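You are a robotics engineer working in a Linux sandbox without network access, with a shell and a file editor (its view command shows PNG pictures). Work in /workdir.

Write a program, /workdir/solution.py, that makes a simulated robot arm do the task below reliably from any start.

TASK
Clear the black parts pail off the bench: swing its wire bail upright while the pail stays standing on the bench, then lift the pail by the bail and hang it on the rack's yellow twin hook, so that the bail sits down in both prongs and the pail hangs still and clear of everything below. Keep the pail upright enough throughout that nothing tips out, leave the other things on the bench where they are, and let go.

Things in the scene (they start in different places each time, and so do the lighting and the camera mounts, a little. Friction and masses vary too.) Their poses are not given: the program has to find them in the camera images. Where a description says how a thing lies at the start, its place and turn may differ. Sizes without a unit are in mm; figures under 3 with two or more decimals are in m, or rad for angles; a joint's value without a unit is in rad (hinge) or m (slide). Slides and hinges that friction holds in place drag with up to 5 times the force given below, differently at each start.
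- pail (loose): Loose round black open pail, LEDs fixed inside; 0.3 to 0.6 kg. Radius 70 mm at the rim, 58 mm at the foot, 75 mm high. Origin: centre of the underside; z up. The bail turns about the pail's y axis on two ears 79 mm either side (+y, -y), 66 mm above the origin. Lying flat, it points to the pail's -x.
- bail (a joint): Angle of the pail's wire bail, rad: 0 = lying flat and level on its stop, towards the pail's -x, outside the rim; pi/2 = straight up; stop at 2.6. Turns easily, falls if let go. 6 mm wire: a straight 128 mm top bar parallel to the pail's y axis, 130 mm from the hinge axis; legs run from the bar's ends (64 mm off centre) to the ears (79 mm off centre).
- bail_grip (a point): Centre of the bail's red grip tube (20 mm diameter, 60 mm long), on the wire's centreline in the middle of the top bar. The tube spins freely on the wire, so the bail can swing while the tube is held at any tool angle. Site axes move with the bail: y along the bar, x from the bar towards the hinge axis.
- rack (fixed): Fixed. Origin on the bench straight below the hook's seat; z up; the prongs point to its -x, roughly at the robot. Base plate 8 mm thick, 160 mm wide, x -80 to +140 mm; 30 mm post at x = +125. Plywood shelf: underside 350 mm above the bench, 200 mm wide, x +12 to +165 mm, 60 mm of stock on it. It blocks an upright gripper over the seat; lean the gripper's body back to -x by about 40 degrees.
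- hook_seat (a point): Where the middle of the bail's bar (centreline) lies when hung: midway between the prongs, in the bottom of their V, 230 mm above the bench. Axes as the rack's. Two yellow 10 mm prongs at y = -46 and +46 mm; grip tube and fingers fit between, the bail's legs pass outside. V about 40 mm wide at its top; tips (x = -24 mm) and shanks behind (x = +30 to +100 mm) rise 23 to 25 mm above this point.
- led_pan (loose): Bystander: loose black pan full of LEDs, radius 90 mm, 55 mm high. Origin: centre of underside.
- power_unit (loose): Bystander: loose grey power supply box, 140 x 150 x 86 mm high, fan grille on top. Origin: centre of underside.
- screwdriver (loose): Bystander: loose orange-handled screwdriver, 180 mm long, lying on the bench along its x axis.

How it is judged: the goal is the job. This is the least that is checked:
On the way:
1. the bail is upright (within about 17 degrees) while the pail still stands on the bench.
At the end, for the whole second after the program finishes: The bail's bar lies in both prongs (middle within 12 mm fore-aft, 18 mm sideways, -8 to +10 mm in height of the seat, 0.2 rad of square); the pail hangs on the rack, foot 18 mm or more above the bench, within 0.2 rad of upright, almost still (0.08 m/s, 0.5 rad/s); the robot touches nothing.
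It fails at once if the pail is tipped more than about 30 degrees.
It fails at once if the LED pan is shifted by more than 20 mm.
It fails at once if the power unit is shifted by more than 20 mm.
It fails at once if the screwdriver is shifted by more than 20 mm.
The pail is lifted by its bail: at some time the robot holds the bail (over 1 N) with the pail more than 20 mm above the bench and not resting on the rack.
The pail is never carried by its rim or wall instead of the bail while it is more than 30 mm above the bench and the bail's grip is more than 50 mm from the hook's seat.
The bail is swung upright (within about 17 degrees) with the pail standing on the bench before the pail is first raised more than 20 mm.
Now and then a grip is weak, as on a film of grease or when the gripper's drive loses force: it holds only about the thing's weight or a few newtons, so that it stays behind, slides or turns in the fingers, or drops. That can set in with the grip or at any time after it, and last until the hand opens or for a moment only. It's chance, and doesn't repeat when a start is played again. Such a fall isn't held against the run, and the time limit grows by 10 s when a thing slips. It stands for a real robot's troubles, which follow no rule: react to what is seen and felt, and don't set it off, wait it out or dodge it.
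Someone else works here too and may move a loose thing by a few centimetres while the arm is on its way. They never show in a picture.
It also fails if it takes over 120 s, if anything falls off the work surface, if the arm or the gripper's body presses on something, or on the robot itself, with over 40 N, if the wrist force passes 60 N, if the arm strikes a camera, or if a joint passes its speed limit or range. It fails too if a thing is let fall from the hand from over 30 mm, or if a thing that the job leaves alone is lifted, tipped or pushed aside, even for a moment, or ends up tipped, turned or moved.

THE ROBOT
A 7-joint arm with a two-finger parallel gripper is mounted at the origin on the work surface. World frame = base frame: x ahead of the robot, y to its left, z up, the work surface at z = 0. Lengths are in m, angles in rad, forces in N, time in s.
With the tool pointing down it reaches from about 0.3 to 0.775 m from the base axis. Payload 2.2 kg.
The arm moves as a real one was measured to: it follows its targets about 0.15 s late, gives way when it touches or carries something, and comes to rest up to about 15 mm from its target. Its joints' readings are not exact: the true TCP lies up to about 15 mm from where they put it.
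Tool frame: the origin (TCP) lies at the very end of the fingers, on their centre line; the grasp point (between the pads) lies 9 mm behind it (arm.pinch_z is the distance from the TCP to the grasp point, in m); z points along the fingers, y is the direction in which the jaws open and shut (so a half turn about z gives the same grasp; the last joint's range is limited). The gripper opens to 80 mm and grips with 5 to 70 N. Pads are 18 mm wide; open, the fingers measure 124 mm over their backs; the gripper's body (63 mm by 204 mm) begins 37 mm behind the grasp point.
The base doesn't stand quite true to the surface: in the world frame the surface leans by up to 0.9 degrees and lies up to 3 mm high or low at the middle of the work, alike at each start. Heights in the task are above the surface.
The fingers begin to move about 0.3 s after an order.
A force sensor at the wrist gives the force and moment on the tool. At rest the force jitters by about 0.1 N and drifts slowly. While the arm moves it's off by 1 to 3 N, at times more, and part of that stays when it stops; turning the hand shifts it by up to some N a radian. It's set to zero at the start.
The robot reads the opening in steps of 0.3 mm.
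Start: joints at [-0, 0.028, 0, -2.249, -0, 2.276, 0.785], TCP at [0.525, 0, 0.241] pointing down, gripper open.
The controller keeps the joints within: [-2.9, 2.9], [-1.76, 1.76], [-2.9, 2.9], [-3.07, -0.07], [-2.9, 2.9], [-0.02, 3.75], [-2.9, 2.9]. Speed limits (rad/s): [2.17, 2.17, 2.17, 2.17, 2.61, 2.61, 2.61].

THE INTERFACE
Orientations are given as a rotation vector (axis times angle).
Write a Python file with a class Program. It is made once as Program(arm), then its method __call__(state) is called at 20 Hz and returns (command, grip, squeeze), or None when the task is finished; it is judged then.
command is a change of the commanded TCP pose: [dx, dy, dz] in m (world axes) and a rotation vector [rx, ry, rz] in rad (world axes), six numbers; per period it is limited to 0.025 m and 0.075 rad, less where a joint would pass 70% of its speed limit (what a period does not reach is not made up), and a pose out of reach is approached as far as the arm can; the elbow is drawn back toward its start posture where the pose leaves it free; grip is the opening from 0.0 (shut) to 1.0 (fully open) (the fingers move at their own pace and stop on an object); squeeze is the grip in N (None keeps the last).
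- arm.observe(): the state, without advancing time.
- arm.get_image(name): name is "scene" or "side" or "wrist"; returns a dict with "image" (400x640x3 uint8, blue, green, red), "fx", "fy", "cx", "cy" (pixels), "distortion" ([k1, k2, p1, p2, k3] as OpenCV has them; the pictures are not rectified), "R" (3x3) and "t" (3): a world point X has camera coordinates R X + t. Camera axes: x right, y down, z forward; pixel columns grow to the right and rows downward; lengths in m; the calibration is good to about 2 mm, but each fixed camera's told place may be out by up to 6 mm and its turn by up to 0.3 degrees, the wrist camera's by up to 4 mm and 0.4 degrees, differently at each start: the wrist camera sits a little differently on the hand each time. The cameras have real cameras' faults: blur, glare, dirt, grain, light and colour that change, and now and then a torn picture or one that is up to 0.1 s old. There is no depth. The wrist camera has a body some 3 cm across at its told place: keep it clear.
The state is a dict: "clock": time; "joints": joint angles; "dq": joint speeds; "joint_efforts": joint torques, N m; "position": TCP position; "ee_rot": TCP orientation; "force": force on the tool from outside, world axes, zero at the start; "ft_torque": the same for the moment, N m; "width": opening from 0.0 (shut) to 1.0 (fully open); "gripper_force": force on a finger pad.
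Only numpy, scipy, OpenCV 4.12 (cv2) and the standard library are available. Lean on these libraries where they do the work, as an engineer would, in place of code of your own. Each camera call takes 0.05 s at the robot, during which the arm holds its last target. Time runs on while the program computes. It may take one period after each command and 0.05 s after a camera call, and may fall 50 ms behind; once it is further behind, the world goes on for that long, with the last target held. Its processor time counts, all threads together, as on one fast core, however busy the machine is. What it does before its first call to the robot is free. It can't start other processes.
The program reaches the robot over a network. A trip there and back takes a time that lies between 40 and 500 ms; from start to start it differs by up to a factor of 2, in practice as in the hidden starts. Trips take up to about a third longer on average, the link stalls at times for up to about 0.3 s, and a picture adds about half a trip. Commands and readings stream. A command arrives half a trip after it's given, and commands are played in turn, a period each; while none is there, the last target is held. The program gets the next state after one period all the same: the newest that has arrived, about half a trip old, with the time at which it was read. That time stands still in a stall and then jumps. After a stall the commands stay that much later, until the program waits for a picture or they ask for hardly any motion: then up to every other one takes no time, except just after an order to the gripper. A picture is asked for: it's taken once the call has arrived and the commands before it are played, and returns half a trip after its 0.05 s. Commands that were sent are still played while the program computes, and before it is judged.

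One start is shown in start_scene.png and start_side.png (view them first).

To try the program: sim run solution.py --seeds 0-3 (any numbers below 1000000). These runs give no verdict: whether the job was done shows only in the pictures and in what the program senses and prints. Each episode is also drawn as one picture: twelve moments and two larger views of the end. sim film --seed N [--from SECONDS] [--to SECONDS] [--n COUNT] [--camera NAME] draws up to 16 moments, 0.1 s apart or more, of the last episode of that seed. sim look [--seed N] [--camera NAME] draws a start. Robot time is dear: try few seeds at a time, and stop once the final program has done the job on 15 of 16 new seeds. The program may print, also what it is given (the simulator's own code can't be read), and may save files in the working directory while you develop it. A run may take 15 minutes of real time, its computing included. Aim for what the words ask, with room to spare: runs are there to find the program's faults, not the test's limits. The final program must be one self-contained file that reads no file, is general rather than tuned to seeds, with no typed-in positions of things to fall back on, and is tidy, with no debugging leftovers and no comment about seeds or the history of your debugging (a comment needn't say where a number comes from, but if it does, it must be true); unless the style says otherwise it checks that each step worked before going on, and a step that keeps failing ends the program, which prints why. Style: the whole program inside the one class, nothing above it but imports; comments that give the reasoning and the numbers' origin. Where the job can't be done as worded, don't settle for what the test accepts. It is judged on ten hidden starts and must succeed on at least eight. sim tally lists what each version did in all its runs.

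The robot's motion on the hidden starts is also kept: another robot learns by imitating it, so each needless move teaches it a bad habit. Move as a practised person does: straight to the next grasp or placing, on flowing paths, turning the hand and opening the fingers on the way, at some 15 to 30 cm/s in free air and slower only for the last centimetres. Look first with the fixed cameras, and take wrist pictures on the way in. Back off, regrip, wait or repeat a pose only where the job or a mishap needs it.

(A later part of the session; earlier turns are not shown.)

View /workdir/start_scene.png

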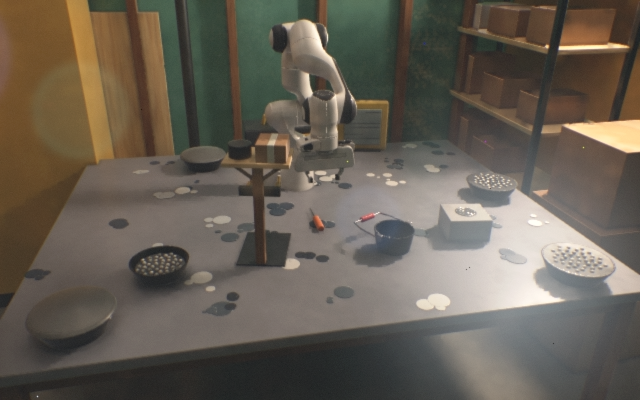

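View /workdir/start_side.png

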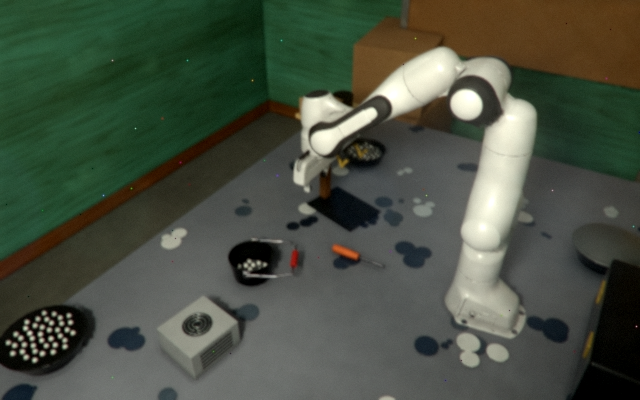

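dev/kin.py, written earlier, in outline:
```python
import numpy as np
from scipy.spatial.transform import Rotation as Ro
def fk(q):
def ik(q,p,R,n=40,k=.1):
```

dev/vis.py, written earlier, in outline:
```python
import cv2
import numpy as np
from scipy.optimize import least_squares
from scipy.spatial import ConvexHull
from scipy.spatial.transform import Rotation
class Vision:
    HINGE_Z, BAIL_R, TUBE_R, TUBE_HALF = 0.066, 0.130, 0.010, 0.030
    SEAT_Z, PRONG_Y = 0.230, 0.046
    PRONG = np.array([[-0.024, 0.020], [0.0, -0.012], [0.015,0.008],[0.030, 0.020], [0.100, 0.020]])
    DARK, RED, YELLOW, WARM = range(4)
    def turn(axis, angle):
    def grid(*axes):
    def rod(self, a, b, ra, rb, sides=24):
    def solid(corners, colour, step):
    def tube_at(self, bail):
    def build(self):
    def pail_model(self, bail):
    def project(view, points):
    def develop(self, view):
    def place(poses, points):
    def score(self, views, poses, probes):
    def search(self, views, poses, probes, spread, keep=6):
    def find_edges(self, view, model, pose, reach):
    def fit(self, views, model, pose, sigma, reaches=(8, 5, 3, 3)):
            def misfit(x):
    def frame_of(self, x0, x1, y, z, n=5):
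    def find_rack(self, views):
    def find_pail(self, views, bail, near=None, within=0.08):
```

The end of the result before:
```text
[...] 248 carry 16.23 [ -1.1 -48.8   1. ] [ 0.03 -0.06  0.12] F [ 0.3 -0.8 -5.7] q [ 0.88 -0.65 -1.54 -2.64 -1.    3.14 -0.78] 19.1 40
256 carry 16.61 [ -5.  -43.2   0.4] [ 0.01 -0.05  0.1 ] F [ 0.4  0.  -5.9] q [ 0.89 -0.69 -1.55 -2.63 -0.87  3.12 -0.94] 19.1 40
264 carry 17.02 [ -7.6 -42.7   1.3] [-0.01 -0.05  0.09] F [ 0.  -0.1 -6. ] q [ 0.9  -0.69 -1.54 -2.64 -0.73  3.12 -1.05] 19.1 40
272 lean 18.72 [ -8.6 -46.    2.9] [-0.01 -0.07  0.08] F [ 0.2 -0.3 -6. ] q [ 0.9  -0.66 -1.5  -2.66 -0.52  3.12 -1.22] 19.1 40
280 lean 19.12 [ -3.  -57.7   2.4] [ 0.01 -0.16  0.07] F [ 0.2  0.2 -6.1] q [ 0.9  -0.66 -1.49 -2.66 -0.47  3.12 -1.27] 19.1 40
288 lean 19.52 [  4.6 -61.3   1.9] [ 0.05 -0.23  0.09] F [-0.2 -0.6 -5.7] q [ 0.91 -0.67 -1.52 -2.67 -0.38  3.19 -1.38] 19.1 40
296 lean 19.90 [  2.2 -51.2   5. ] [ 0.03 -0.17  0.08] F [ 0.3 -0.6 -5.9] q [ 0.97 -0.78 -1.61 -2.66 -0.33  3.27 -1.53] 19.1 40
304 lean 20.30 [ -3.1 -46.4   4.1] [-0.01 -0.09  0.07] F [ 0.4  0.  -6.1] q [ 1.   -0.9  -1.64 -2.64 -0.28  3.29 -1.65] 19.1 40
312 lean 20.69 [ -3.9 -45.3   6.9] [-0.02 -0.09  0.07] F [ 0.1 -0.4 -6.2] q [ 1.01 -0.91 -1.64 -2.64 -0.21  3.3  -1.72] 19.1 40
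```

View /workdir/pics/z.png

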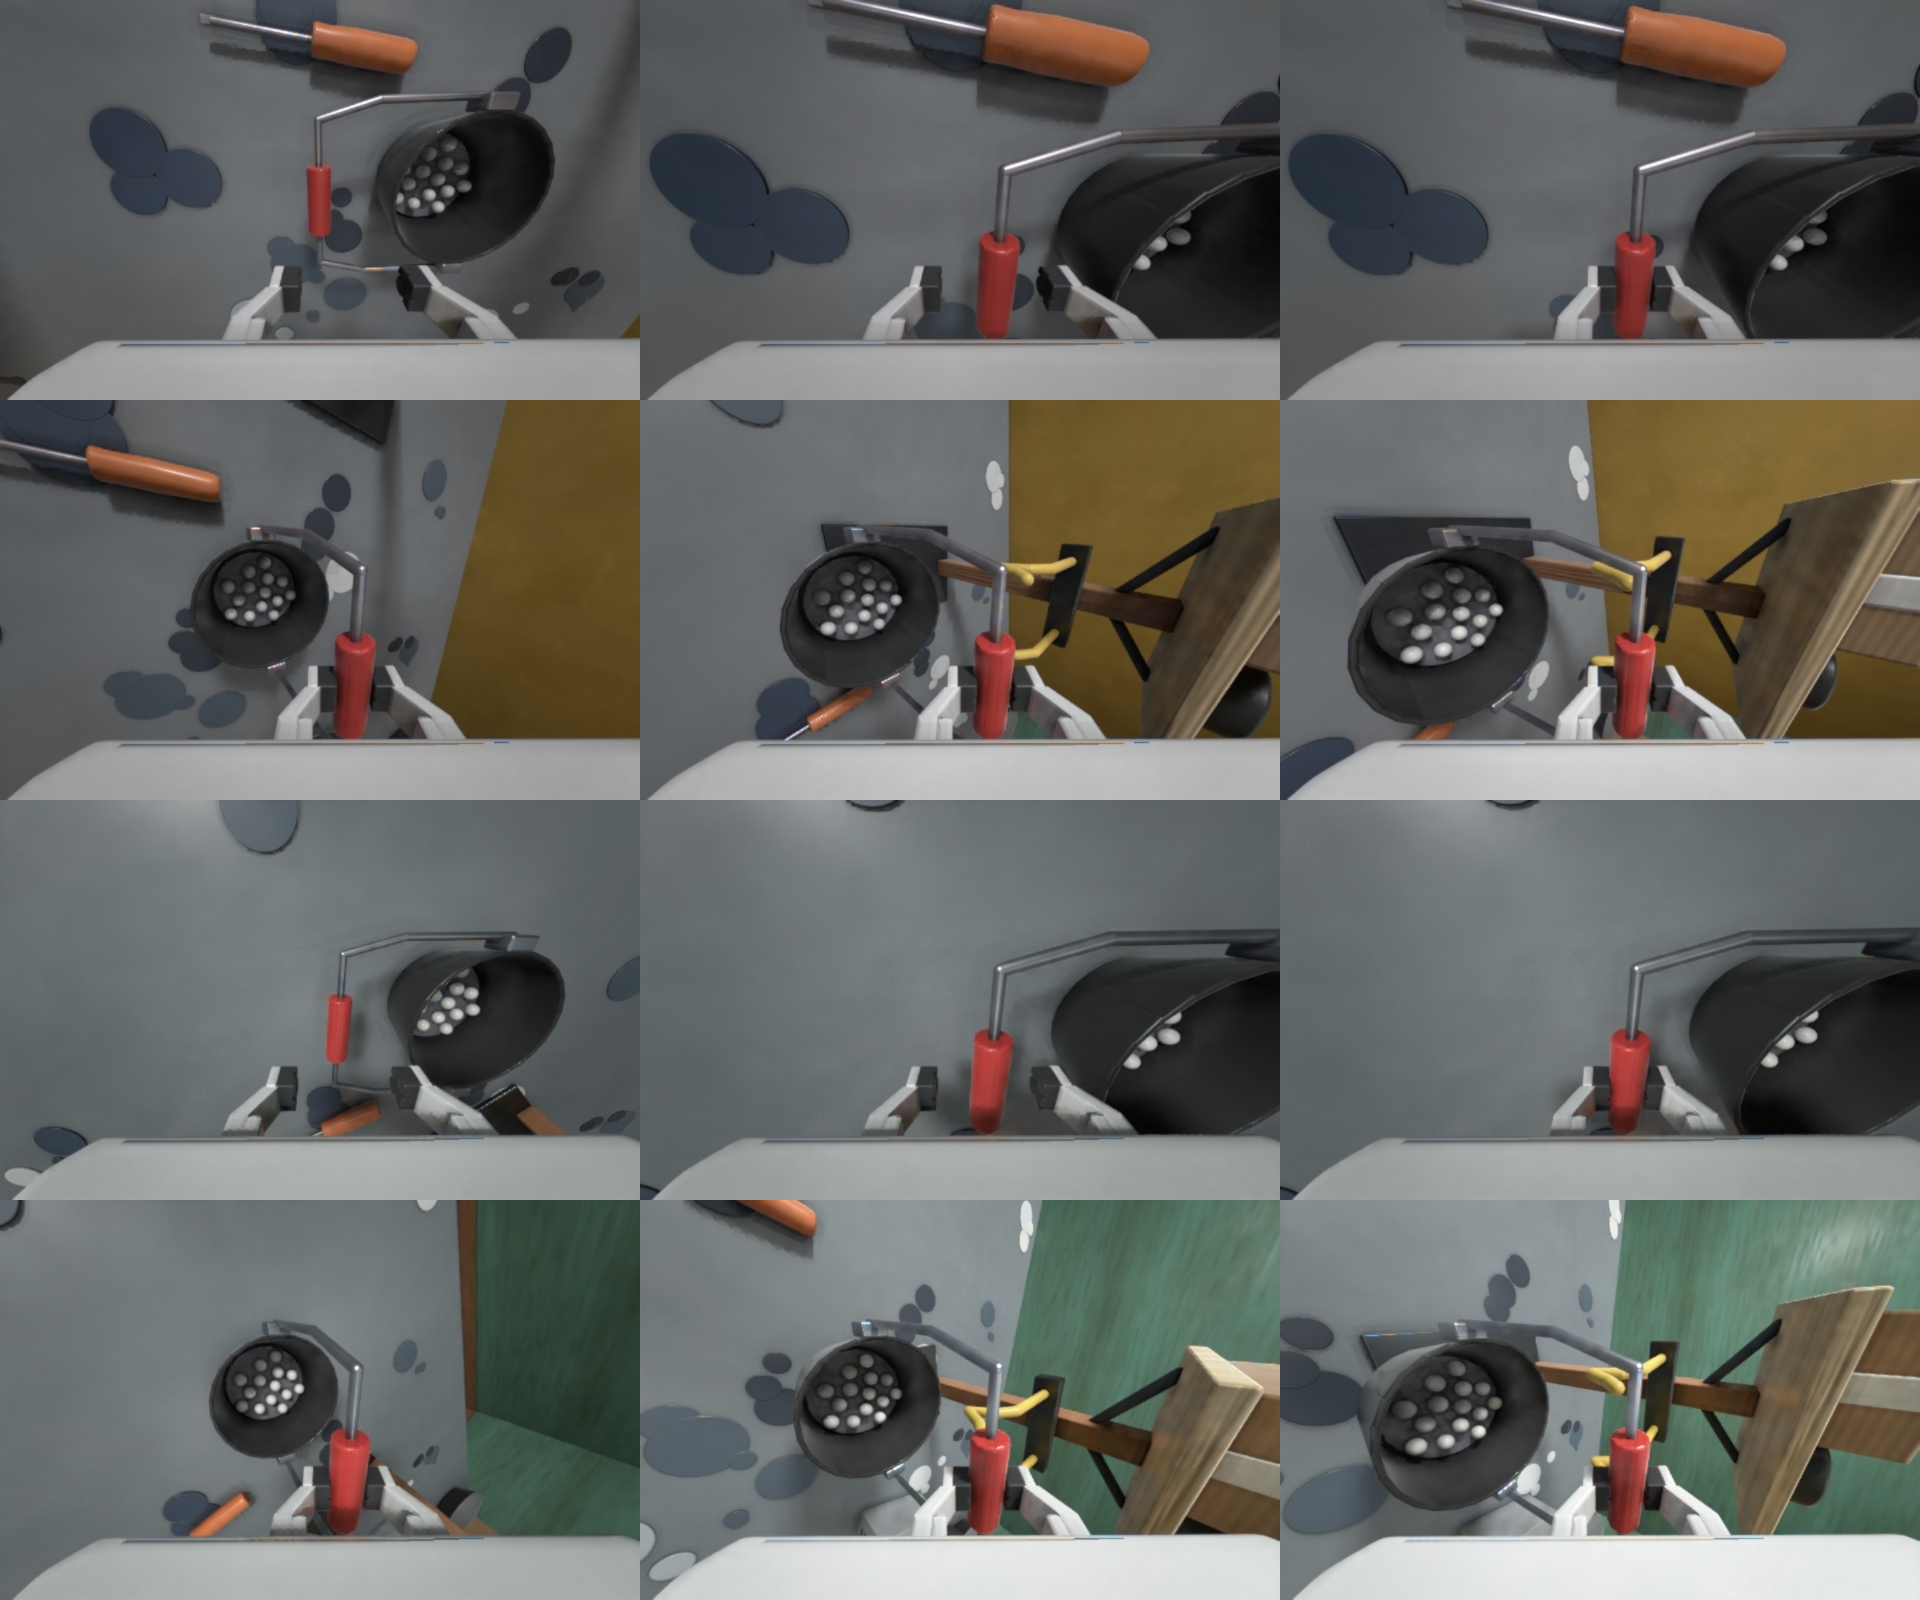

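```bash
cd /workdir; cat > dev/id.py <<'E'
import pickle,numpy as np
from kin import *
np.set_printoptions(precision=2,suppress=True,linewidth=220)
VM=np.array([2.17]*4+[2.61]*3)*.7*.05
def sim(log,k,cap,mode):
    q=Q0.copy();pp,RR=log[0][0]['position'],Ro.from_rotvec(log[0][0]['ee_rot']).as_matrix();Q=[];lost=[]
    for st,p,R,g,tag in log:
        a,B,J,F=fk(q);tp=a+p-pp;tR=R@RR.T@B;pp,RR=p,R
        n=k*(np.eye(7)-np.linalg.pinv(J)@J)@(Q0-q);n*=min(1,cap/(np.abs(n).max()+1e-9))
        q2=ik(q+n,tp,tR,3,0);d=q2-q;q=q+d/max(1,np.abs(d/VM).max());q=np.clip(q,LO,HI);Q.append(q);lost.append(p-fk(q)[0])
    return np.array(Q),np.array(lost)
L=[pickle.load(open(f'data/exp_{f}.pkl','rb'))[0] for f in (3013,3014)]
M=[np.array([l[0]['joints'] for l in log]) for log in L]
for k in (.02,.03,.05,.075,.1,.15,.2,.3):
  for cap in (.01,.025,1):
    o=[]
    for log,m,dl in zip(L,M,(11,9)):
        Q,lost=sim(log,k,cap,0);o+=[np.sqrt(((Q[:-dl]-m[dl:])**2).mean()),lost[-1]*1000]
    print(k,cap,*[np.round(x,3) for x in o])
E
OMP_NUM_THREADS=1 python3 dev/id.py
```

```text
0.02 0.01 0.08 [ 0.12  0.46 -0.98] 0.184 [-13.71 -53.96  -8.1 ]
0.02 0.025 0.105 [ 0.11  0.51 -0.99] 0.184 [-13.71 -53.96  -8.1 ]
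0.02 1 0.105 [ 0.11  0.51 -0.99] 0.184 [-13.71 -53.96  -8.1 ]
0.03 0.01 0.098 [ 0.13  0.28 -0.97] 0.184 [-13.98 -54.82  -8.14]
0.03 0.025 0.145 [ 0.04  1.22 -1.04] 0.184 [-13.98 -54.82  -8.14]
0.03 1 0.147 [ 0.03  1.33 -1.05] 0.184 [-13.98 -54.82  -8.14]
0.05 0.01 0.11 [ 0.14  0.23 -0.96] 0.184 [-14.53 -56.4   -8.18]
0.05 0.025 0.182 [-0.12  2.82 -1.16] 0.184 [-14.53 -56.4   -8.18]
0.05 1 0.194 [-0.35  4.83 -1.32] 0.184 [-14.53 -56.4   -8.18]
0.075 0.01 0.115 [ 0.13  0.31 -0.97] 0.186 [-14.96 -57.63  -8.22]
0.075 0.025 0.199 [-0.25  3.91 -1.22] 0.186 [-14.96 -57.63  -8.22]
0.075 1 0.221 [-1.01 10.5  -1.74] 0.186 [-14.96 -57.63  -8.22]
0.1 0.01 0.116 [ 0.12  0.4  -0.98] 0.187 [-15.27 -58.53  -8.25]
0.1 0.025 0.206 [-0.31  4.5  -1.26] 0.187 [-15.25 -58.49  -8.25]
0.1 1 0.234 [-2.62 22.02 -1.95] 0.187 [-15.25 -58.49  -8.25]
0.15 0.01 0.118 [ 0.12  0.51 -0.99] 0.188 [-15.64 -59.59  -8.29]
0.15 0.025 0.212 [-0.4   5.23 -1.3 ] 0.188 [-15.65 -59.68  -8.31]
0.15 1 0.251 [-4.62 44.47 -1.21] 0.188 [-15.65 -59.68  -8.31]
0.2 0.01 0.118 [ 0.11  0.59 -0.99] 0.189 [-15.83 -60.14  -8.32]
0.2 0.025 0.214 [-0.46  5.74 -1.33] 0.189 [-15.91 -60.48  -8.36]
0.2 1 0.267 [-3.91 60.97  1.93] 0.189 [-15.91 -60.48  -8.36]
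0.3 0.01 0.119 [ 0.1   0.67 -1.  ] 0.189 [-16.02 -60.69  -8.34]
0.3 0.025 0.216 [-0.54  6.39 -1.36] 0.189 [-16.25 -61.57  -8.43]
0.3 1 0.649 [-2.59 63.89 10.22] 0.189 [-16.25 -61.57  -8.43]
```

```bash
cd /workdir; cat > dev/id2.py <<'E'
import pickle,numpy as np
from kin import *
np.set_printoptions(precision=2,suppress=True,linewidth=220)
VM=np.array([2.17]*4+[2.61]*3)*.7*.05
def sim(log,k,lam,hold,it):
    q=Q0.copy();pp,RR=log[0][0]['position'],Ro.from_rotvec(log[0][0]['ee_rot']).as_matrix();Q=[];lost=[];c=None
    for st,p,R,g,tag in log:
        a,B,J,F=fk(q);tp=a+p-pp;tR=R@RR.T@B;pp,RR=p,R
        n=1
        if hold and c and st['clock']-c>.45: n=int((st['clock']-c)*20)
        c=st['clock']
        for _ in range(n):
          q2=q.copy()
          for i in range(it):
            a,B,J,F=fk(q2);e=np.r_[tp-a,Ro.from_matrix(tR@B.T).as_rotvec()]
            Ji=J.T@np.linalg.inv(J@J.T+lam**2*np.eye(6))
            q2=q2+Ji@e+(k if i==0 else 0)*(np.eye(7)-np.linalg.pinv(J)@J)@(Q0-q2)
          d=q2-q;q=q+d/max(1,np.abs(d/VM).max());q=np.clip(q,LO,HI)
        Q.append(q);lost.append(p-fk(q)[0])
    return np.array(Q),np.array(lost)
L=[pickle.load(open(f'data/exp_{f}.pkl','rb'))[0] for f in (3013,3014)]
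M=[np.array([l[0]['joints'] for l in log]) for log in L]
for hold in (0,1):
  for k in (.005,.01,.015,.02):
    o=[]
    for log,m,dl in zip(L,M,(11,9)):
        Q,lost=sim(log,k,1e-3,hold,3);o+=[np.sqrt(((Q[:-dl]-m[dl:])**2).mean()),lost[-1]*1000]
    print(hold,k,*[np.round(x,3) for x in o])
for log,m,dl in zip(L,M,(11,9)):
    Q,lost=sim(log,.01,1e-3,1,3)
    for i in list(range(50,190,30))+list(range(200,300,10)): print(i,Q[i],m[i+dl])
E
OMP_NUM_THREADS=1 python3 dev/id2.py
```

```text
0 0.005 0.077 [ 0.07  1.09 -1.04] 0.191 [-12.87 -51.08  -7.93]
0 0.01 0.057 [ 0.12  0.52 -0.99] 0.188 [-13.27 -52.5   -8.01]
0 0.015 0.078 [ 0.12  0.4  -0.98] 0.185 [-13.53 -53.36  -8.06]
0 0.02 0.105 [ 0.11  0.5  -0.99] 0.184 [-13.7  -53.93  -8.1 ]
1 0.005 0.069 [ 0.11  0.59 -1.  ] 0.19 [-12.95 -51.39  -7.95]
1 0.01 0.073 [ 0.14  0.1  -0.95] 0.186 [-13.35 -52.8   -8.03]
1 0.015 0.103 [ 0.15  0.09 -0.95] 0.184 [-13.59 -53.59  -8.08]
1 0.02 0.129 [ 0.13  0.27 -0.97] 0.183 [-13.75 -54.1   -8.11]
50 [-0.15 -0.   -0.22 -2.68  0.09  2.77 -1.17] [-0.21 -0.   -0.16 -2.67  0.07  2.74 -1.14]
80 [-0.18  0.16 -0.13 -2.71  0.25  2.95 -1.27] [-0.26  0.13 -0.06 -2.71  0.15  2.91 -1.19]
110 [-0.38  0.21  0.06 -2.71  0.12  3.01 -1.18] [-0.32  0.21  0.01 -2.71  0.18  2.99 -1.21]
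140 [-0.58  0.01  0.3  -2.74  0.34  2.98 -1.34] [-0.4   0.05  0.12 -2.72  0.31  2.99 -1.31]
170 [-0.49  0.09  0.3  -2.5   0.68  3.07 -1.6 ] [-0.35  0.08  0.16 -2.5   0.7   3.03 -1.6 ]
200 [-0.44 -0.08  0.29 -2.57  0.67  3.06 -1.49] [-0.33 -0.01  0.16 -2.53  0.67  3.04 -1.53]
210 [-0.39 -0.21  0.4  -2.71  0.59  3.19 -1.21] [-0.29 -0.12  0.21 -2.64  0.58  3.11 -1.32]
220 [-0.79 -0.34  1.06 -2.77  0.49  3.31 -0.75] [-0.54 -0.23  0.7  -2.75  0.47  3.25 -0.92]
230 [-1.03 -0.53  1.47 -2.69  0.47  3.28 -0.43] [-0.92 -0.39  1.32 -2.74  0.46  3.3  -0.56]
240 [-1.08 -0.62  1.56 -2.63  0.4   3.24 -0.27] [-1.05 -0.54  1.53 -2.67  0.38  3.27 -0.31]
250 [-1.08 -0.62  1.54 -2.63  0.31  3.24 -0.19] [-1.07 -0.57  1.54 -2.66  0.29  3.26 -0.2 ]
260 [-1.07 -0.62  1.53 -2.64  0.23  3.24 -0.12] [-1.08 -0.57  1.51 -2.66  0.11  3.26 -0.05]
270 [-1.07 -0.62  1.47 -2.64 -0.05  3.24  0.11] [-1.08 -0.57  1.51 -2.66  0.09  3.26 -0.03]
280 [-1.16 -0.72  1.53 -2.64 -0.07  3.35  0.19] [-1.12 -0.62  1.53 -2.65  0.04  3.3   0.04]
290 [-1.26 -0.9   1.62 -2.62 -0.04  3.49  0.29] [-1.25 -0.79  1.64 -2.63  0.04  3.45  0.16]
50 [ 0.19  0.22  0.19 -2.36 -0.25  2.63  0.35] [ 0.25  0.22  0.13 -2.37 -0.2   2.62  0.34]
80 [ 0.21  0.35  0.15 -2.35 -0.33  2.74  0.43] [ 0.33  0.3   0.04 -2.37 -0.2   2.7   0.33]
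110 [ 0.22  0.39  0.13 -2.34 -0.36  2.76  0.46] [ 0.38  0.38 -0.02 -2.35 -0.2   2.77  0.33]
140 [ 0.28  0.22  0.07 -2.36 -0.49  2.69  0.57] [ 0.51  0.26 -0.15 -2.35 -0.34  2.74  0.44]
170 [ 0.26  0.24 -0.04 -2.19 -0.8   2.66  0.7 ] [ 0.51  0.24 -0.3  -2.22 -0.69  2.7   0.61]
200 [ 0.2   0.05 -0.04 -2.33 -0.88  2.76  0.53] [ 0.47  0.14 -0.28 -2.27 -0.81  2.72  0.56]
210 [ 0.07 -0.16 -0.16 -2.58 -1.05  3.06  0.32] [ 0.31 -0.08 -0.32 -2.49 -1.04  2.94  0.43]
220 [ 0.31 -0.24 -0.72 -2.72 -1.07  3.32 -0.13] [ 0.21 -0.19 -0.63 -2.69 -1.17  3.3   0.02]
230 [ 0.83 -0.5  -1.42 -2.67 -1.1   3.23 -0.51] [ 0.73 -0.36 -1.32 -2.68 -1.15  3.29 -0.36]
240 [ 0.92 -0.73 -1.56 -2.6  -1.09  3.09 -0.72] [ 0.88 -0.66 -1.54 -2.64 -0.98  3.13 -0.81]
250 [ 0.93 -0.74 -1.56 -2.59 -1.08  3.08 -0.74] [ 0.9  -0.69 -1.55 -2.63 -0.82  3.12 -0.98]
260 [ 0.93 -0.74 -1.56 -2.59 -1.08  3.09 -0.75] [ 0.9  -0.66 -1.5  -2.66 -0.52  3.12 -1.22]
270 [ 0.93 -0.73 -1.56 -2.6  -1.05  3.1  -0.76] [ 0.9  -0.66 -1.49 -2.66 -0.48  3.12 -1.25]
280 [ 0.99 -0.74 -1.67 -2.57 -1.08  3.22 -0.79] [ 0.92 -0.68 -1.53 -2.67 -0.37  3.2  -1.4 ]
290 [ 1.09 -0.8  -1.82 -2.53 -1.11  3.38 -0.85] [ 0.99 -0.83 -1.63 -2.65 -0.32  3.28 -1.58]
```

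```bash
cd /workdir; cat > dev/id3.py <<'E'
import pickle,numpy as np
from kin import *
from scipy.optimize import least_squares
np.set_printoptions(precision=3,suppress=True,linewidth=220)
VM=np.array([2.17]*4+[2.61]*3)*.7*.05
def sim(log,w,hold):
    q=Q0.copy();pp,RR=log[0][0]['position'],Ro.from_rotvec(log[0][0]['ee_rot']).as_matrix();Q=[];lost=[];c=None
    for st,p,R,g,tag in log:
        a,B,J,F=fk(q);tp=a+p-pp;tR=R@RR.T@B;pp,RR=p,R
        n=1
        if hold and c and st['clock']-c>.45: n=int((st['clock']-c)*20)
        c=st['clock']
        for _ in range(n):
          q2=q.copy()
          for i in range(2):
            a,B,J,F=fk(q2);e=np.r_[tp-a,Ro.from_matrix(tR@B.T).as_rotvec()]
            Ji=J.T@np.linalg.inv(J@J.T+1e-8*np.eye(6))
            q2=q2+Ji@e+(i==0)*(np.eye(7)-Ji@J)@(w*(Q0-q2))
          d=q2-q;q=q+d/max(1,np.abs(d/VM).max());q=np.clip(q,LO,HI)
        Q.append(q);lost.append(p-fk(q)[0])
    return np.array(Q),np.array(lost)
L=[pickle.load(open(f'data/exp_{f}.pkl','rb'))[0] for f in (3013,3014)]
M=[np.array([l[0]['joints'] for l in log]) for log in L]
for hold in (0,1):
    r=least_squares(lambda w:np.concatenate([(sim(log,w,hold)[0][:-dl]-m[dl:]).ravel() for log,m,dl in zip(L,M,(12,10))]),np.array([0,0,.05,0,.02,0,0.]),x_scale=.02,diff_step=None,max_nfev=15)
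    print(hold,r.x,np.sqrt((r.fun**2).mean()),[sim(log,r.x,hold)[1][-1]*1000 for log in L])
E
OMP_NUM_THREADS=1 python3 dev/id3.py
```

```text
0 [-0.002  0.027  0.035  0.057  0.013 -0.057  0.   ] 0.035314894938283777 [array([ 0.071,  1.196, -1.048]), array([-10.925, -43.62 ,  -7.292])]
1 [ 0.001  0.024  0.023  0.057  0.013 -0.043  0.001] 0.03936250064553415 [array([ 0.089,  0.987, -1.033]), array([-10.672, -42.734,  -7.235])]
```

```bash
cd /workdir; cat > dev/shape.py <<'E'
import pickle,cv2,numpy as np
from vis import *
np.set_printoptions(precision=4,suppress=True,linewidth=200)
V=Vision();V.build()
items=[]
for i in (3,9,11):
    d=pickle.load(open(f'data/s{i}.pkl','rb'));vs=[V.develop(d[n]) for n in ('scene','side','wrist')]
    r,_=V.find_rack(vs);r,_=V.fit(vs[2:],V.frame,r,(.02,.02,.01,.1),(10,8,5,3));items.append([vs[2],np.r_[r,0,0]])
for f,r in ((3013,[.596,.143,0,-.247]),(3014,[.552,-.212,0,.283])):
    pics=[p for p in pickle.load(open(f'data/exp_{f}.pkl','rb'))[1] if p[0]=='wrist']
    for p in pics[-2:]:
        v=V.develop(p[1]);r2,_=V.fit([v],V.prongs,np.array(r),(.02,.02,.01,.05),(14,10,8,5,3));items.append([v,np.r_[r2,0,0]]);print(r2)
sh=np.array([-.024,.02,-.012,.015,.008,.03,.02,.02])
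def line(sh,y): return np.array([[sh[0],y,sh[1]],[0,y,sh[2]],[sh[3],y,sh[4]],[sh[5],y,sh[6]],[.1,y,sh[7]]])+[0,0,.23]
def local(v,x):
    R=Rotation.from_euler('xyz',[x[4],x[5],0]).as_matrix();c=np.r_[x[:2],.23];w=dict(v)
    w['R']=v['R']@R;w['t']=v['t']+v['R']@(c-R@c);w['eye']=-w['R'].T@w['t'];w.pop('ov',0);return w
x0=np.concatenate([it[1] for it in items]);X=np.r_[sh,x0]
for reach in (14,12,10,8,6,4,3,3):
    E=[]
    for k,(v,_) in enumerate(items):
        x=X[8+6*k:14+6*k];w=local(v,x)
        for y in (-.046,.046):
            L=line(X[:8],y)
            for j in range(4):
                m=V.solid(V.rod(L[j],L[j+1],.005,.005),V.YELLOW,.002)
                try:p,n,t,_=V.find_edges(w,m,x[:4],reach)
                except Exception as e: continue
                s=(p-L[j])@(L[j+1]-L[j])/np.sum((L[j+1]-L[j])**2);E.append((k,y,j,s,p-L[j]-s[:,None]*(L[j+1]-L[j]),n,t))
        if k<3:
            p,n,t,_=V.find_edges(w,V.frame,x[:4],min(reach,5));E.append((k,None,0,0,p,n,t))
    def res(X):
        o=[];W=[local(v,X[8+6*k:14+6*k]) for k,(v,_) in enumerate(items)]
        for k,y,j,s,d,n,t in E:
            if y is not None: L=line(X[:8],y);d=L[j]+s[:,None]*(L[j+1]-L[j])+d
            o.append(((V.project(W[k],V.place(X[8+6*k:12+6*k],d))-t)*n).sum(1))
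        return np.concatenate(o+[(X[8:]-x0)/np.tile([.02,.02,.02,.1,.006,.006],len(items)),(X[:8]-sh)/.004])
    X=least_squares(res,X,loss='cauchy',f_scale=reach/3,x_scale=.01,max_nfev=10).x;print(X[:8])
print(X[8:].reshape(-1,6))
V.PRONG=line(X[:8],0)[:,[0,2]]-[0,.23];V.build();ims=[]
for k,(v,_) in enumerate(items):
    x=X[8+6*k:14+6*k];im=V.draw(local(v,x),np.vstack([V.prongs,V.frame]),x[:4],2 if k<3 else 2)
    ims.append(im[:,:640] if k<3 else im[:,480:1120])
cv2.imwrite('pics/z.png',np.vstack([np.hstack(ims[:3]),np.hstack([ims[3],ims[5],ims[6]])]))
E
OMP_NUM_THREADS=1 python3 dev/shape.py
```

View /workdir/pics/z.png

```text
[ 0.6038  0.1394  0.0025 -0.2517]
[ 0.604   0.1364  0.001  -0.2221]
[ 0.5525 -0.2187 -0.0114  0.2166]
[ 0.5559 -0.2152 -0.0086  0.2371]
[-0.0251  0.0212 -0.014   0.0119  0.0083  0.0293  0.0197  0.0207]
[-0.0256  0.0197 -0.0161  0.0117  0.0057  0.0303  0.0178  0.0169]
[-0.026   0.0205 -0.0159  0.0117  0.006   0.0306  0.0181  0.0178]
[-0.026   0.0209 -0.0158  0.0115  0.0058  0.0307  0.0181  0.0184]
[-0.0262  0.0211 -0.0155  0.0112  0.0059  0.0305  0.0184  0.019 ]
[-0.0268  0.0214 -0.0152  0.0108  0.0061  0.0303  0.019   0.0198]
[-0.0273  0.0213 -0.0154  0.0106  0.0063  0.0302  0.0193  0.0201]
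[-0.0274  0.0211 -0.0157  0.0106  0.0064  0.0302  0.0192  0.02  ]
[[ 0.5959  0.1391  0.0033 -0.26    0.0015 -0.0009]
 [ 0.5347  0.1426  0.0049  0.27   -0.0069 -0.0062]
 [ 0.4395  0.2611 -0.0032 -0.2543 -0.0173 -0.0157]
 [ 0.5768  0.1538  0.014  -0.234   0.0768  0.0403]
 [ 0.5918  0.1447  0.0014 -0.2753  0.0118 -0.0299]
 [ 0.5255 -0.2087  0.006   0.2101  0.0302  0.0852]
 [ 0.5478 -0.2151 -0.0074  0.2146  0.0327 -0.0098]]
```

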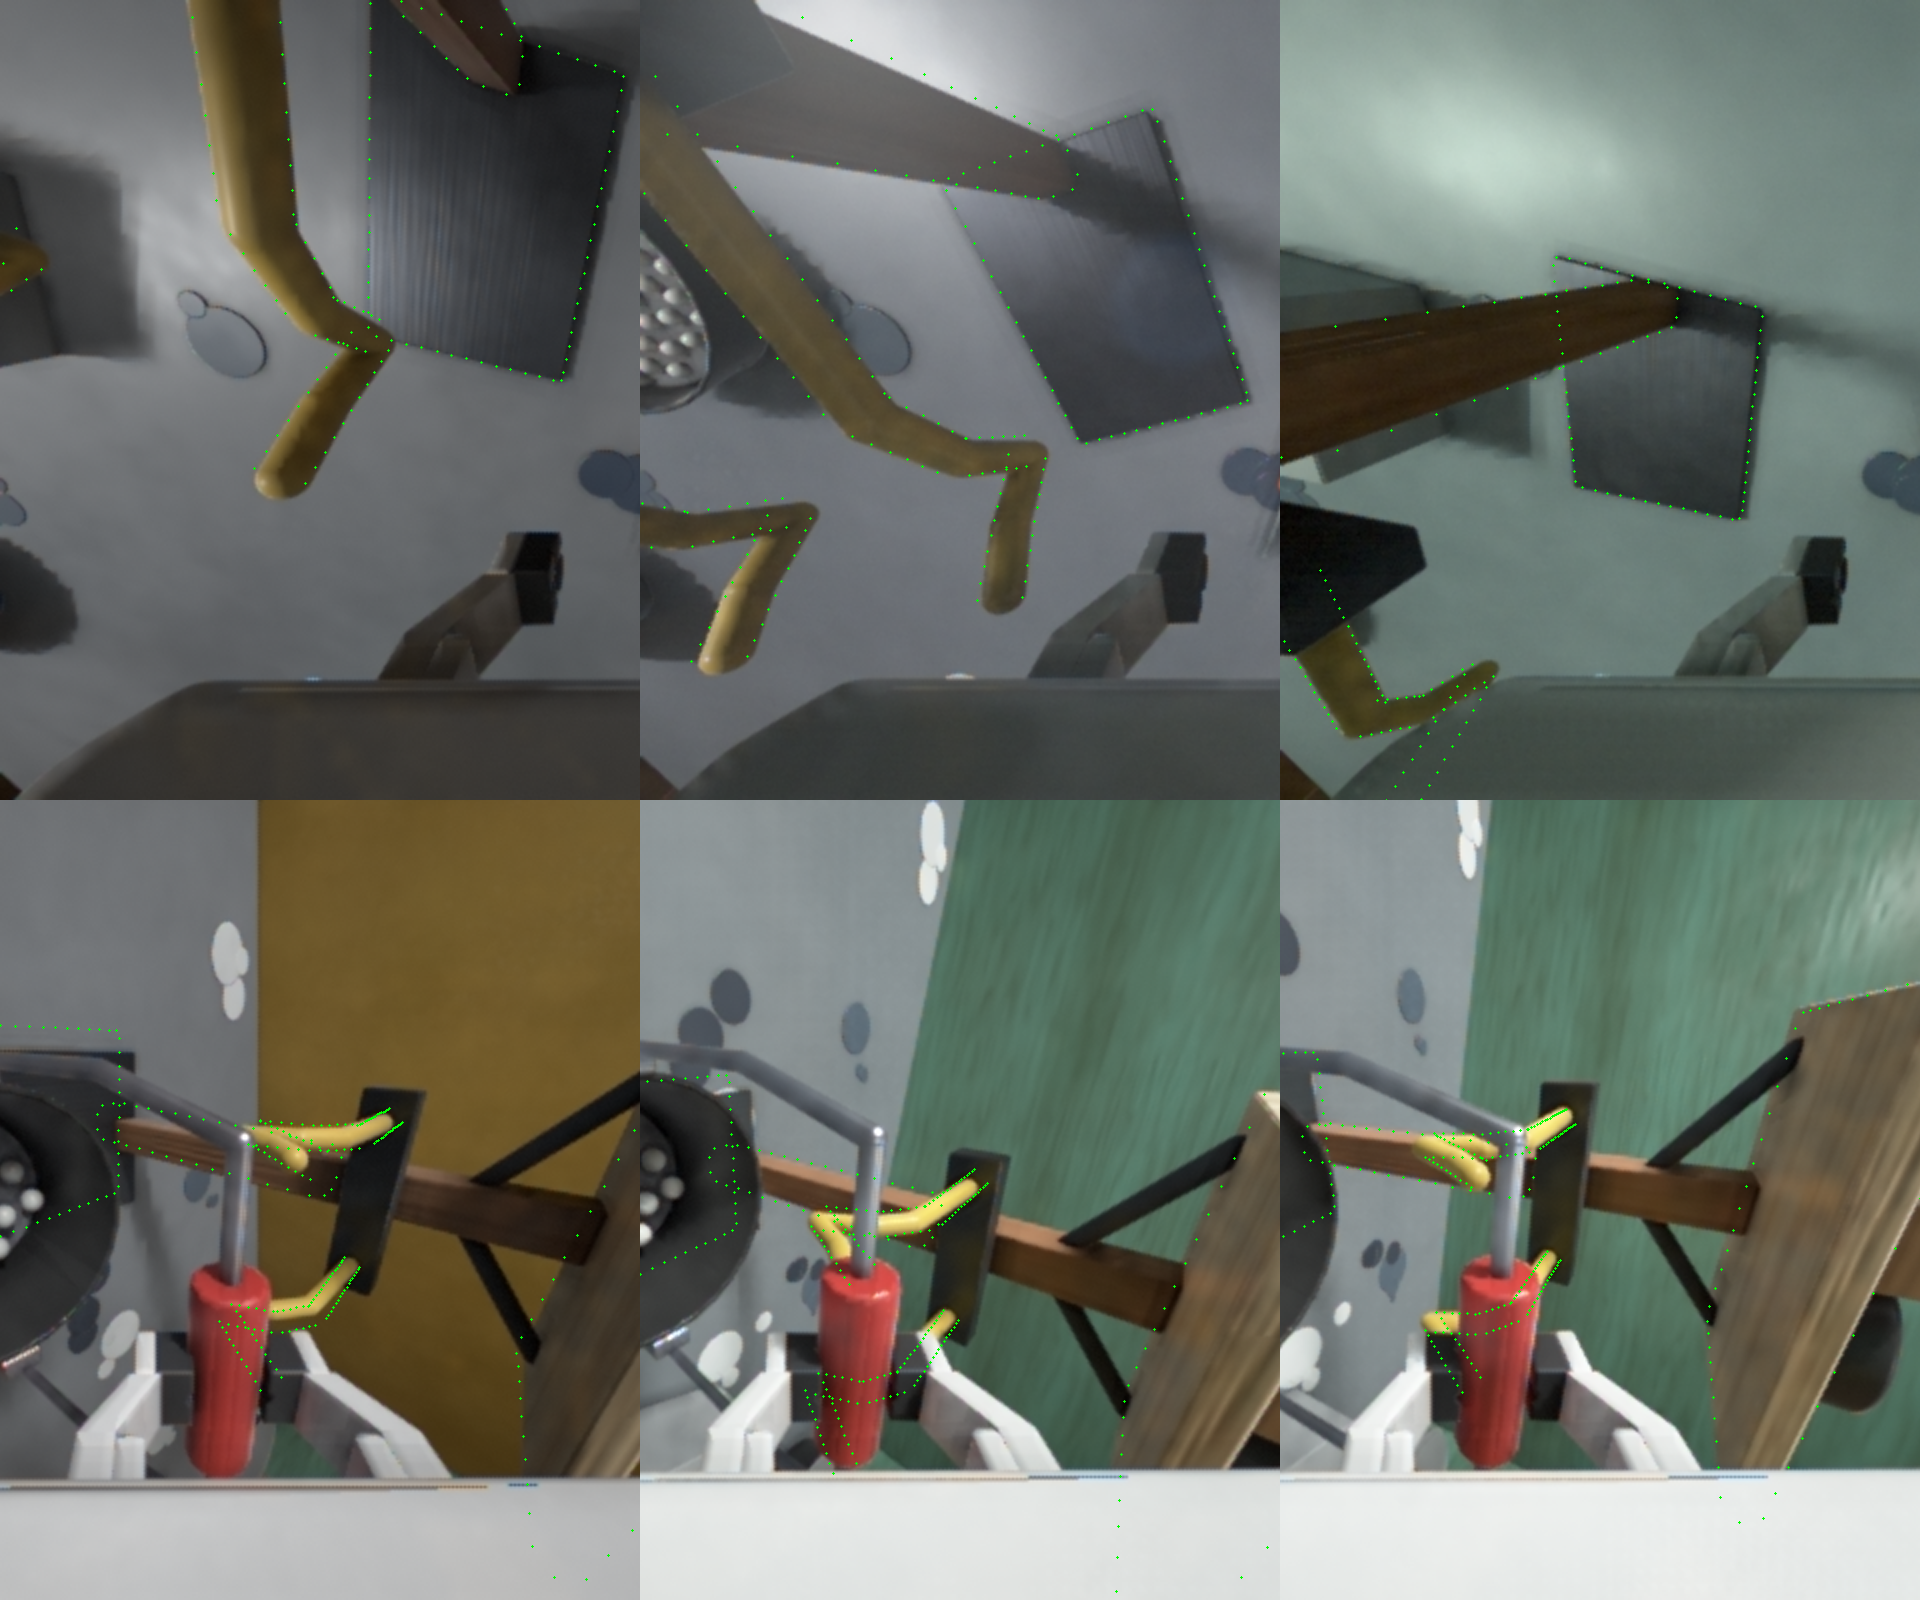

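```bash
cd /workdir; cat > dev/mc.py <<'E'
import numpy as np,sys
from kin import *
from multiprocessing import Pool
np.set_printoptions(precision=2,suppress=True,linewidth=220)
W=np.array([-.002,.027,.035,.057,.013,-.057,0]);VM=np.array([2.17]*4+[2.61]*3)*.7*.05
def rz(a):return Ro.from_euler('z',a).as_matrix()
def run(args):
    seed,l1,l2,l3,side=args;g=np.random.default_rng(seed);s=g.choice([-1,1])
    while 1:
        a=s*g.uniform(.18,.55);r=g.uniform(.5,.71);rk=np.array([r*np.cos(a),r*np.sin(a),0,g.uniform(-.35,.35)])
        a=-s*g.uniform(.1,.52);r=g.uniform(.53,.72);pl=np.array([r*np.cos(a),r*np.sin(a),0,g.uniform(-.85,.85)])
        if np.linalg.norm(rk[:2]-pl[:2])>.3:break
    P=lambda o,v:o[:3]+rz(o[3])@np.array(v)
    sm=lambda n:[u-np.sin(2*np.pi*u)/2/np.pi for u in np.arange(1,n+1)/n]
    T=[];a=np.array([.525,0,.25,-np.pi/2*side,0]);b=np.r_[P(pl,[-.13,0,.136]),pl[3],.1]
    T+=[(0,a+u*(b-a)) for u in sm(50)]+[(0,b)]*10;a=b;b=a-[0,0,.07,0,0];T+=[(0,a+u*(b-a)) for u in sm(20)]+[(0,b)]*15
    T+=[(1,np.r_[P(pl,[-.13*np.cos(u*1.57),0,.066+.13*np.sin(u*1.57)]),pl[3],.1+u*(l1-.1)]) for u in sm(36)]
    a=T[-1][1];b=np.r_[P(rk,[-.085,0,.27]),rk[3],l2];c1=a+[0,0,.12,0,0];c2=b.copy();c2[:3]=P(rk,[-.12,-s*.15,.27])
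    T+=[(2,(1-u)**3*a+3*u*(1-u)**2*c1+3*u*u*(1-u)*c2+u**3*b) for u in sm(70)]+[(2,b)]*10
    a=b;b=np.r_[P(rk,[-.02,0,.27]),rk[3],l3];T+=[(3,a+u*(b-a)) for u in sm(24)];a=b;b=np.r_[P(rk,[0,0,.23]),rk[3],l3];T+=[(3,a+u*(b-a)) for u in sm(16)]+[(3,b)]*20
    a=b;b=np.r_[P(rk,[-.06,0,.26]),rk[3],l3];T+=[(4,a+u*(b-a)) for u in sm(20)]
    q=Q0.copy();sp=np.zeros(5);Q=[]
    for ph,x in T:
        R=hand(x[3],x[4])@np.diag([side,side,1]);p=x[:3]+.009*R[:,2];q2=q.copy()
        for i in range(2):
            a,B,J,F=fk(q2);e=np.r_[p-a,Ro.from_matrix(R@B.T).as_rotvec()];Ji=J.T@np.linalg.inv(J@J.T+1e-6*np.eye(6))
            q2=q2+Ji@e+(i==0)*(np.eye(7)-Ji@J)@(W*(Q0-q2))
        sp[ph]=max(sp[ph],np.abs((q2-q)/VM).max());q=q2;Q.append(q)
    Q=np.array(Q);return np.r_[rk[[0,1,3]],pl[[0,1,3]],sp,Q[:,5].max(),np.abs(Q[:,6]).max(),Q[:,3].min(),np.abs(Q[:,4]).max(),np.abs(Q[:,2]).max(),Q[:,1].min()]
if __name__=='__main__':
  with Pool(4) as p:
    for c in [(.5,.7,.7,1),(.5,.96,.96,1),(.5,1.0,1.12,1),(.9,1.05,1.12,1),(.2,.7,1.12,1),(.5,1.0,1.12,-1)]:
        o=np.array(p.map(run,[(i,*c) for i in range(120)]))
        print(c,'speed>1',(o[:,6:11]>1).mean(0),'>2',(o[:,6:11]>2).mean(0),'q6>3.7 %.2f q7>2.85 %.2f q4 %.2f q5 %.2f elbow %.2f q2min %.2f'%((o[:,11]>3.7).mean(),(o[:,12]>2.85).mean(),(o[:,13]<-3).mean(),(o[:,14]>2.85).mean(),(o[:,15]>1).mean(),o[:,16].min()))
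        if c==(.5,1.0,1.12,1): print(o[(o[:,11]>3.7)|(o[:,12]>2.85)|(o[:,6:11].max(1)>2)])
E
time OMP_NUM_THREADS=1 python3 dev/mc.py
```

```text
(0.5, 0.7, 0.7, 1) speed>1 [0.27 0.   0.38 0.22 0.21] >2 [0.   0.   0.06 0.05 0.03] q6>3.7 0.00 q7>2.85 0.00 q4 0.00 q5 0.00 elbow 0.70 q2min -0.85
(0.5, 0.96, 0.96, 1) speed>1 [0.27 0.   0.88 0.01 0.  ] >2 [0.   0.   0.47 0.01 0.  ] q6>3.7 0.17 q7>2.85 0.41 q4 0.03 q5 0.40 elbow 0.55 q2min -12.61
(0.5, 1.0, 1.12, 1) speed>1 [0.27 0.   0.93 0.   0.  ] >2 [0.   0.   0.52 0.   0.  ] q6>3.7 0.18 q7>2.85 0.44 q4 0.02 q5 0.49 elbow 0.56 q2min -1.89
[[ 0.49  0.14 -0.34 ...  2.92  1.84 -1.16]
 [ 0.46 -0.27  0.31 ...  1.7   0.51 -0.49]
 [ 0.64  0.15 -0.27 ...  2.08  0.26 -0.1 ]
 ...
 [ 0.61 -0.15 -0.1  ...  0.78  1.14 -0.15]
 [ 0.48 -0.28 -0.2  ...  0.99  0.58 -0.34]
 [ 0.6  -0.29 -0.25 ...  3.93  0.76 -0.16]]
(0.9, 1.05, 1.12, 1) speed>1 [0.27 0.46 0.38 0.   0.  ] >2 [0.   0.15 0.08 0.   0.  ] q6>3.7 0.49 q7>2.85 0.36 q4 0.04 q5 0.45 elbow 0.79 q2min -1.59
(0.2, 0.7, 1.12, 1) speed>1 [0.27 0.   0.36 0.28 0.  ] >2 [0.   0.   0.04 0.04 0.  ] q6>3.7 0.44 q7>2.85 0.16 q4 0.00 q5 0.00 elbow 0.64 q2min -2.14
(0.5, 1.0, 1.12, -1) speed>1 [0.12 0.   0.93 0.   0.  ] >2 [0.  0.  0.5 0.  0. ] q6>3.7 0.18 q7>2.85 0.47 q4 0.03 q5 0.50 elbow 0.56 q2min -1.28

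real	0m28.022s
user	1m43.900s
sys	0m0.099s
```

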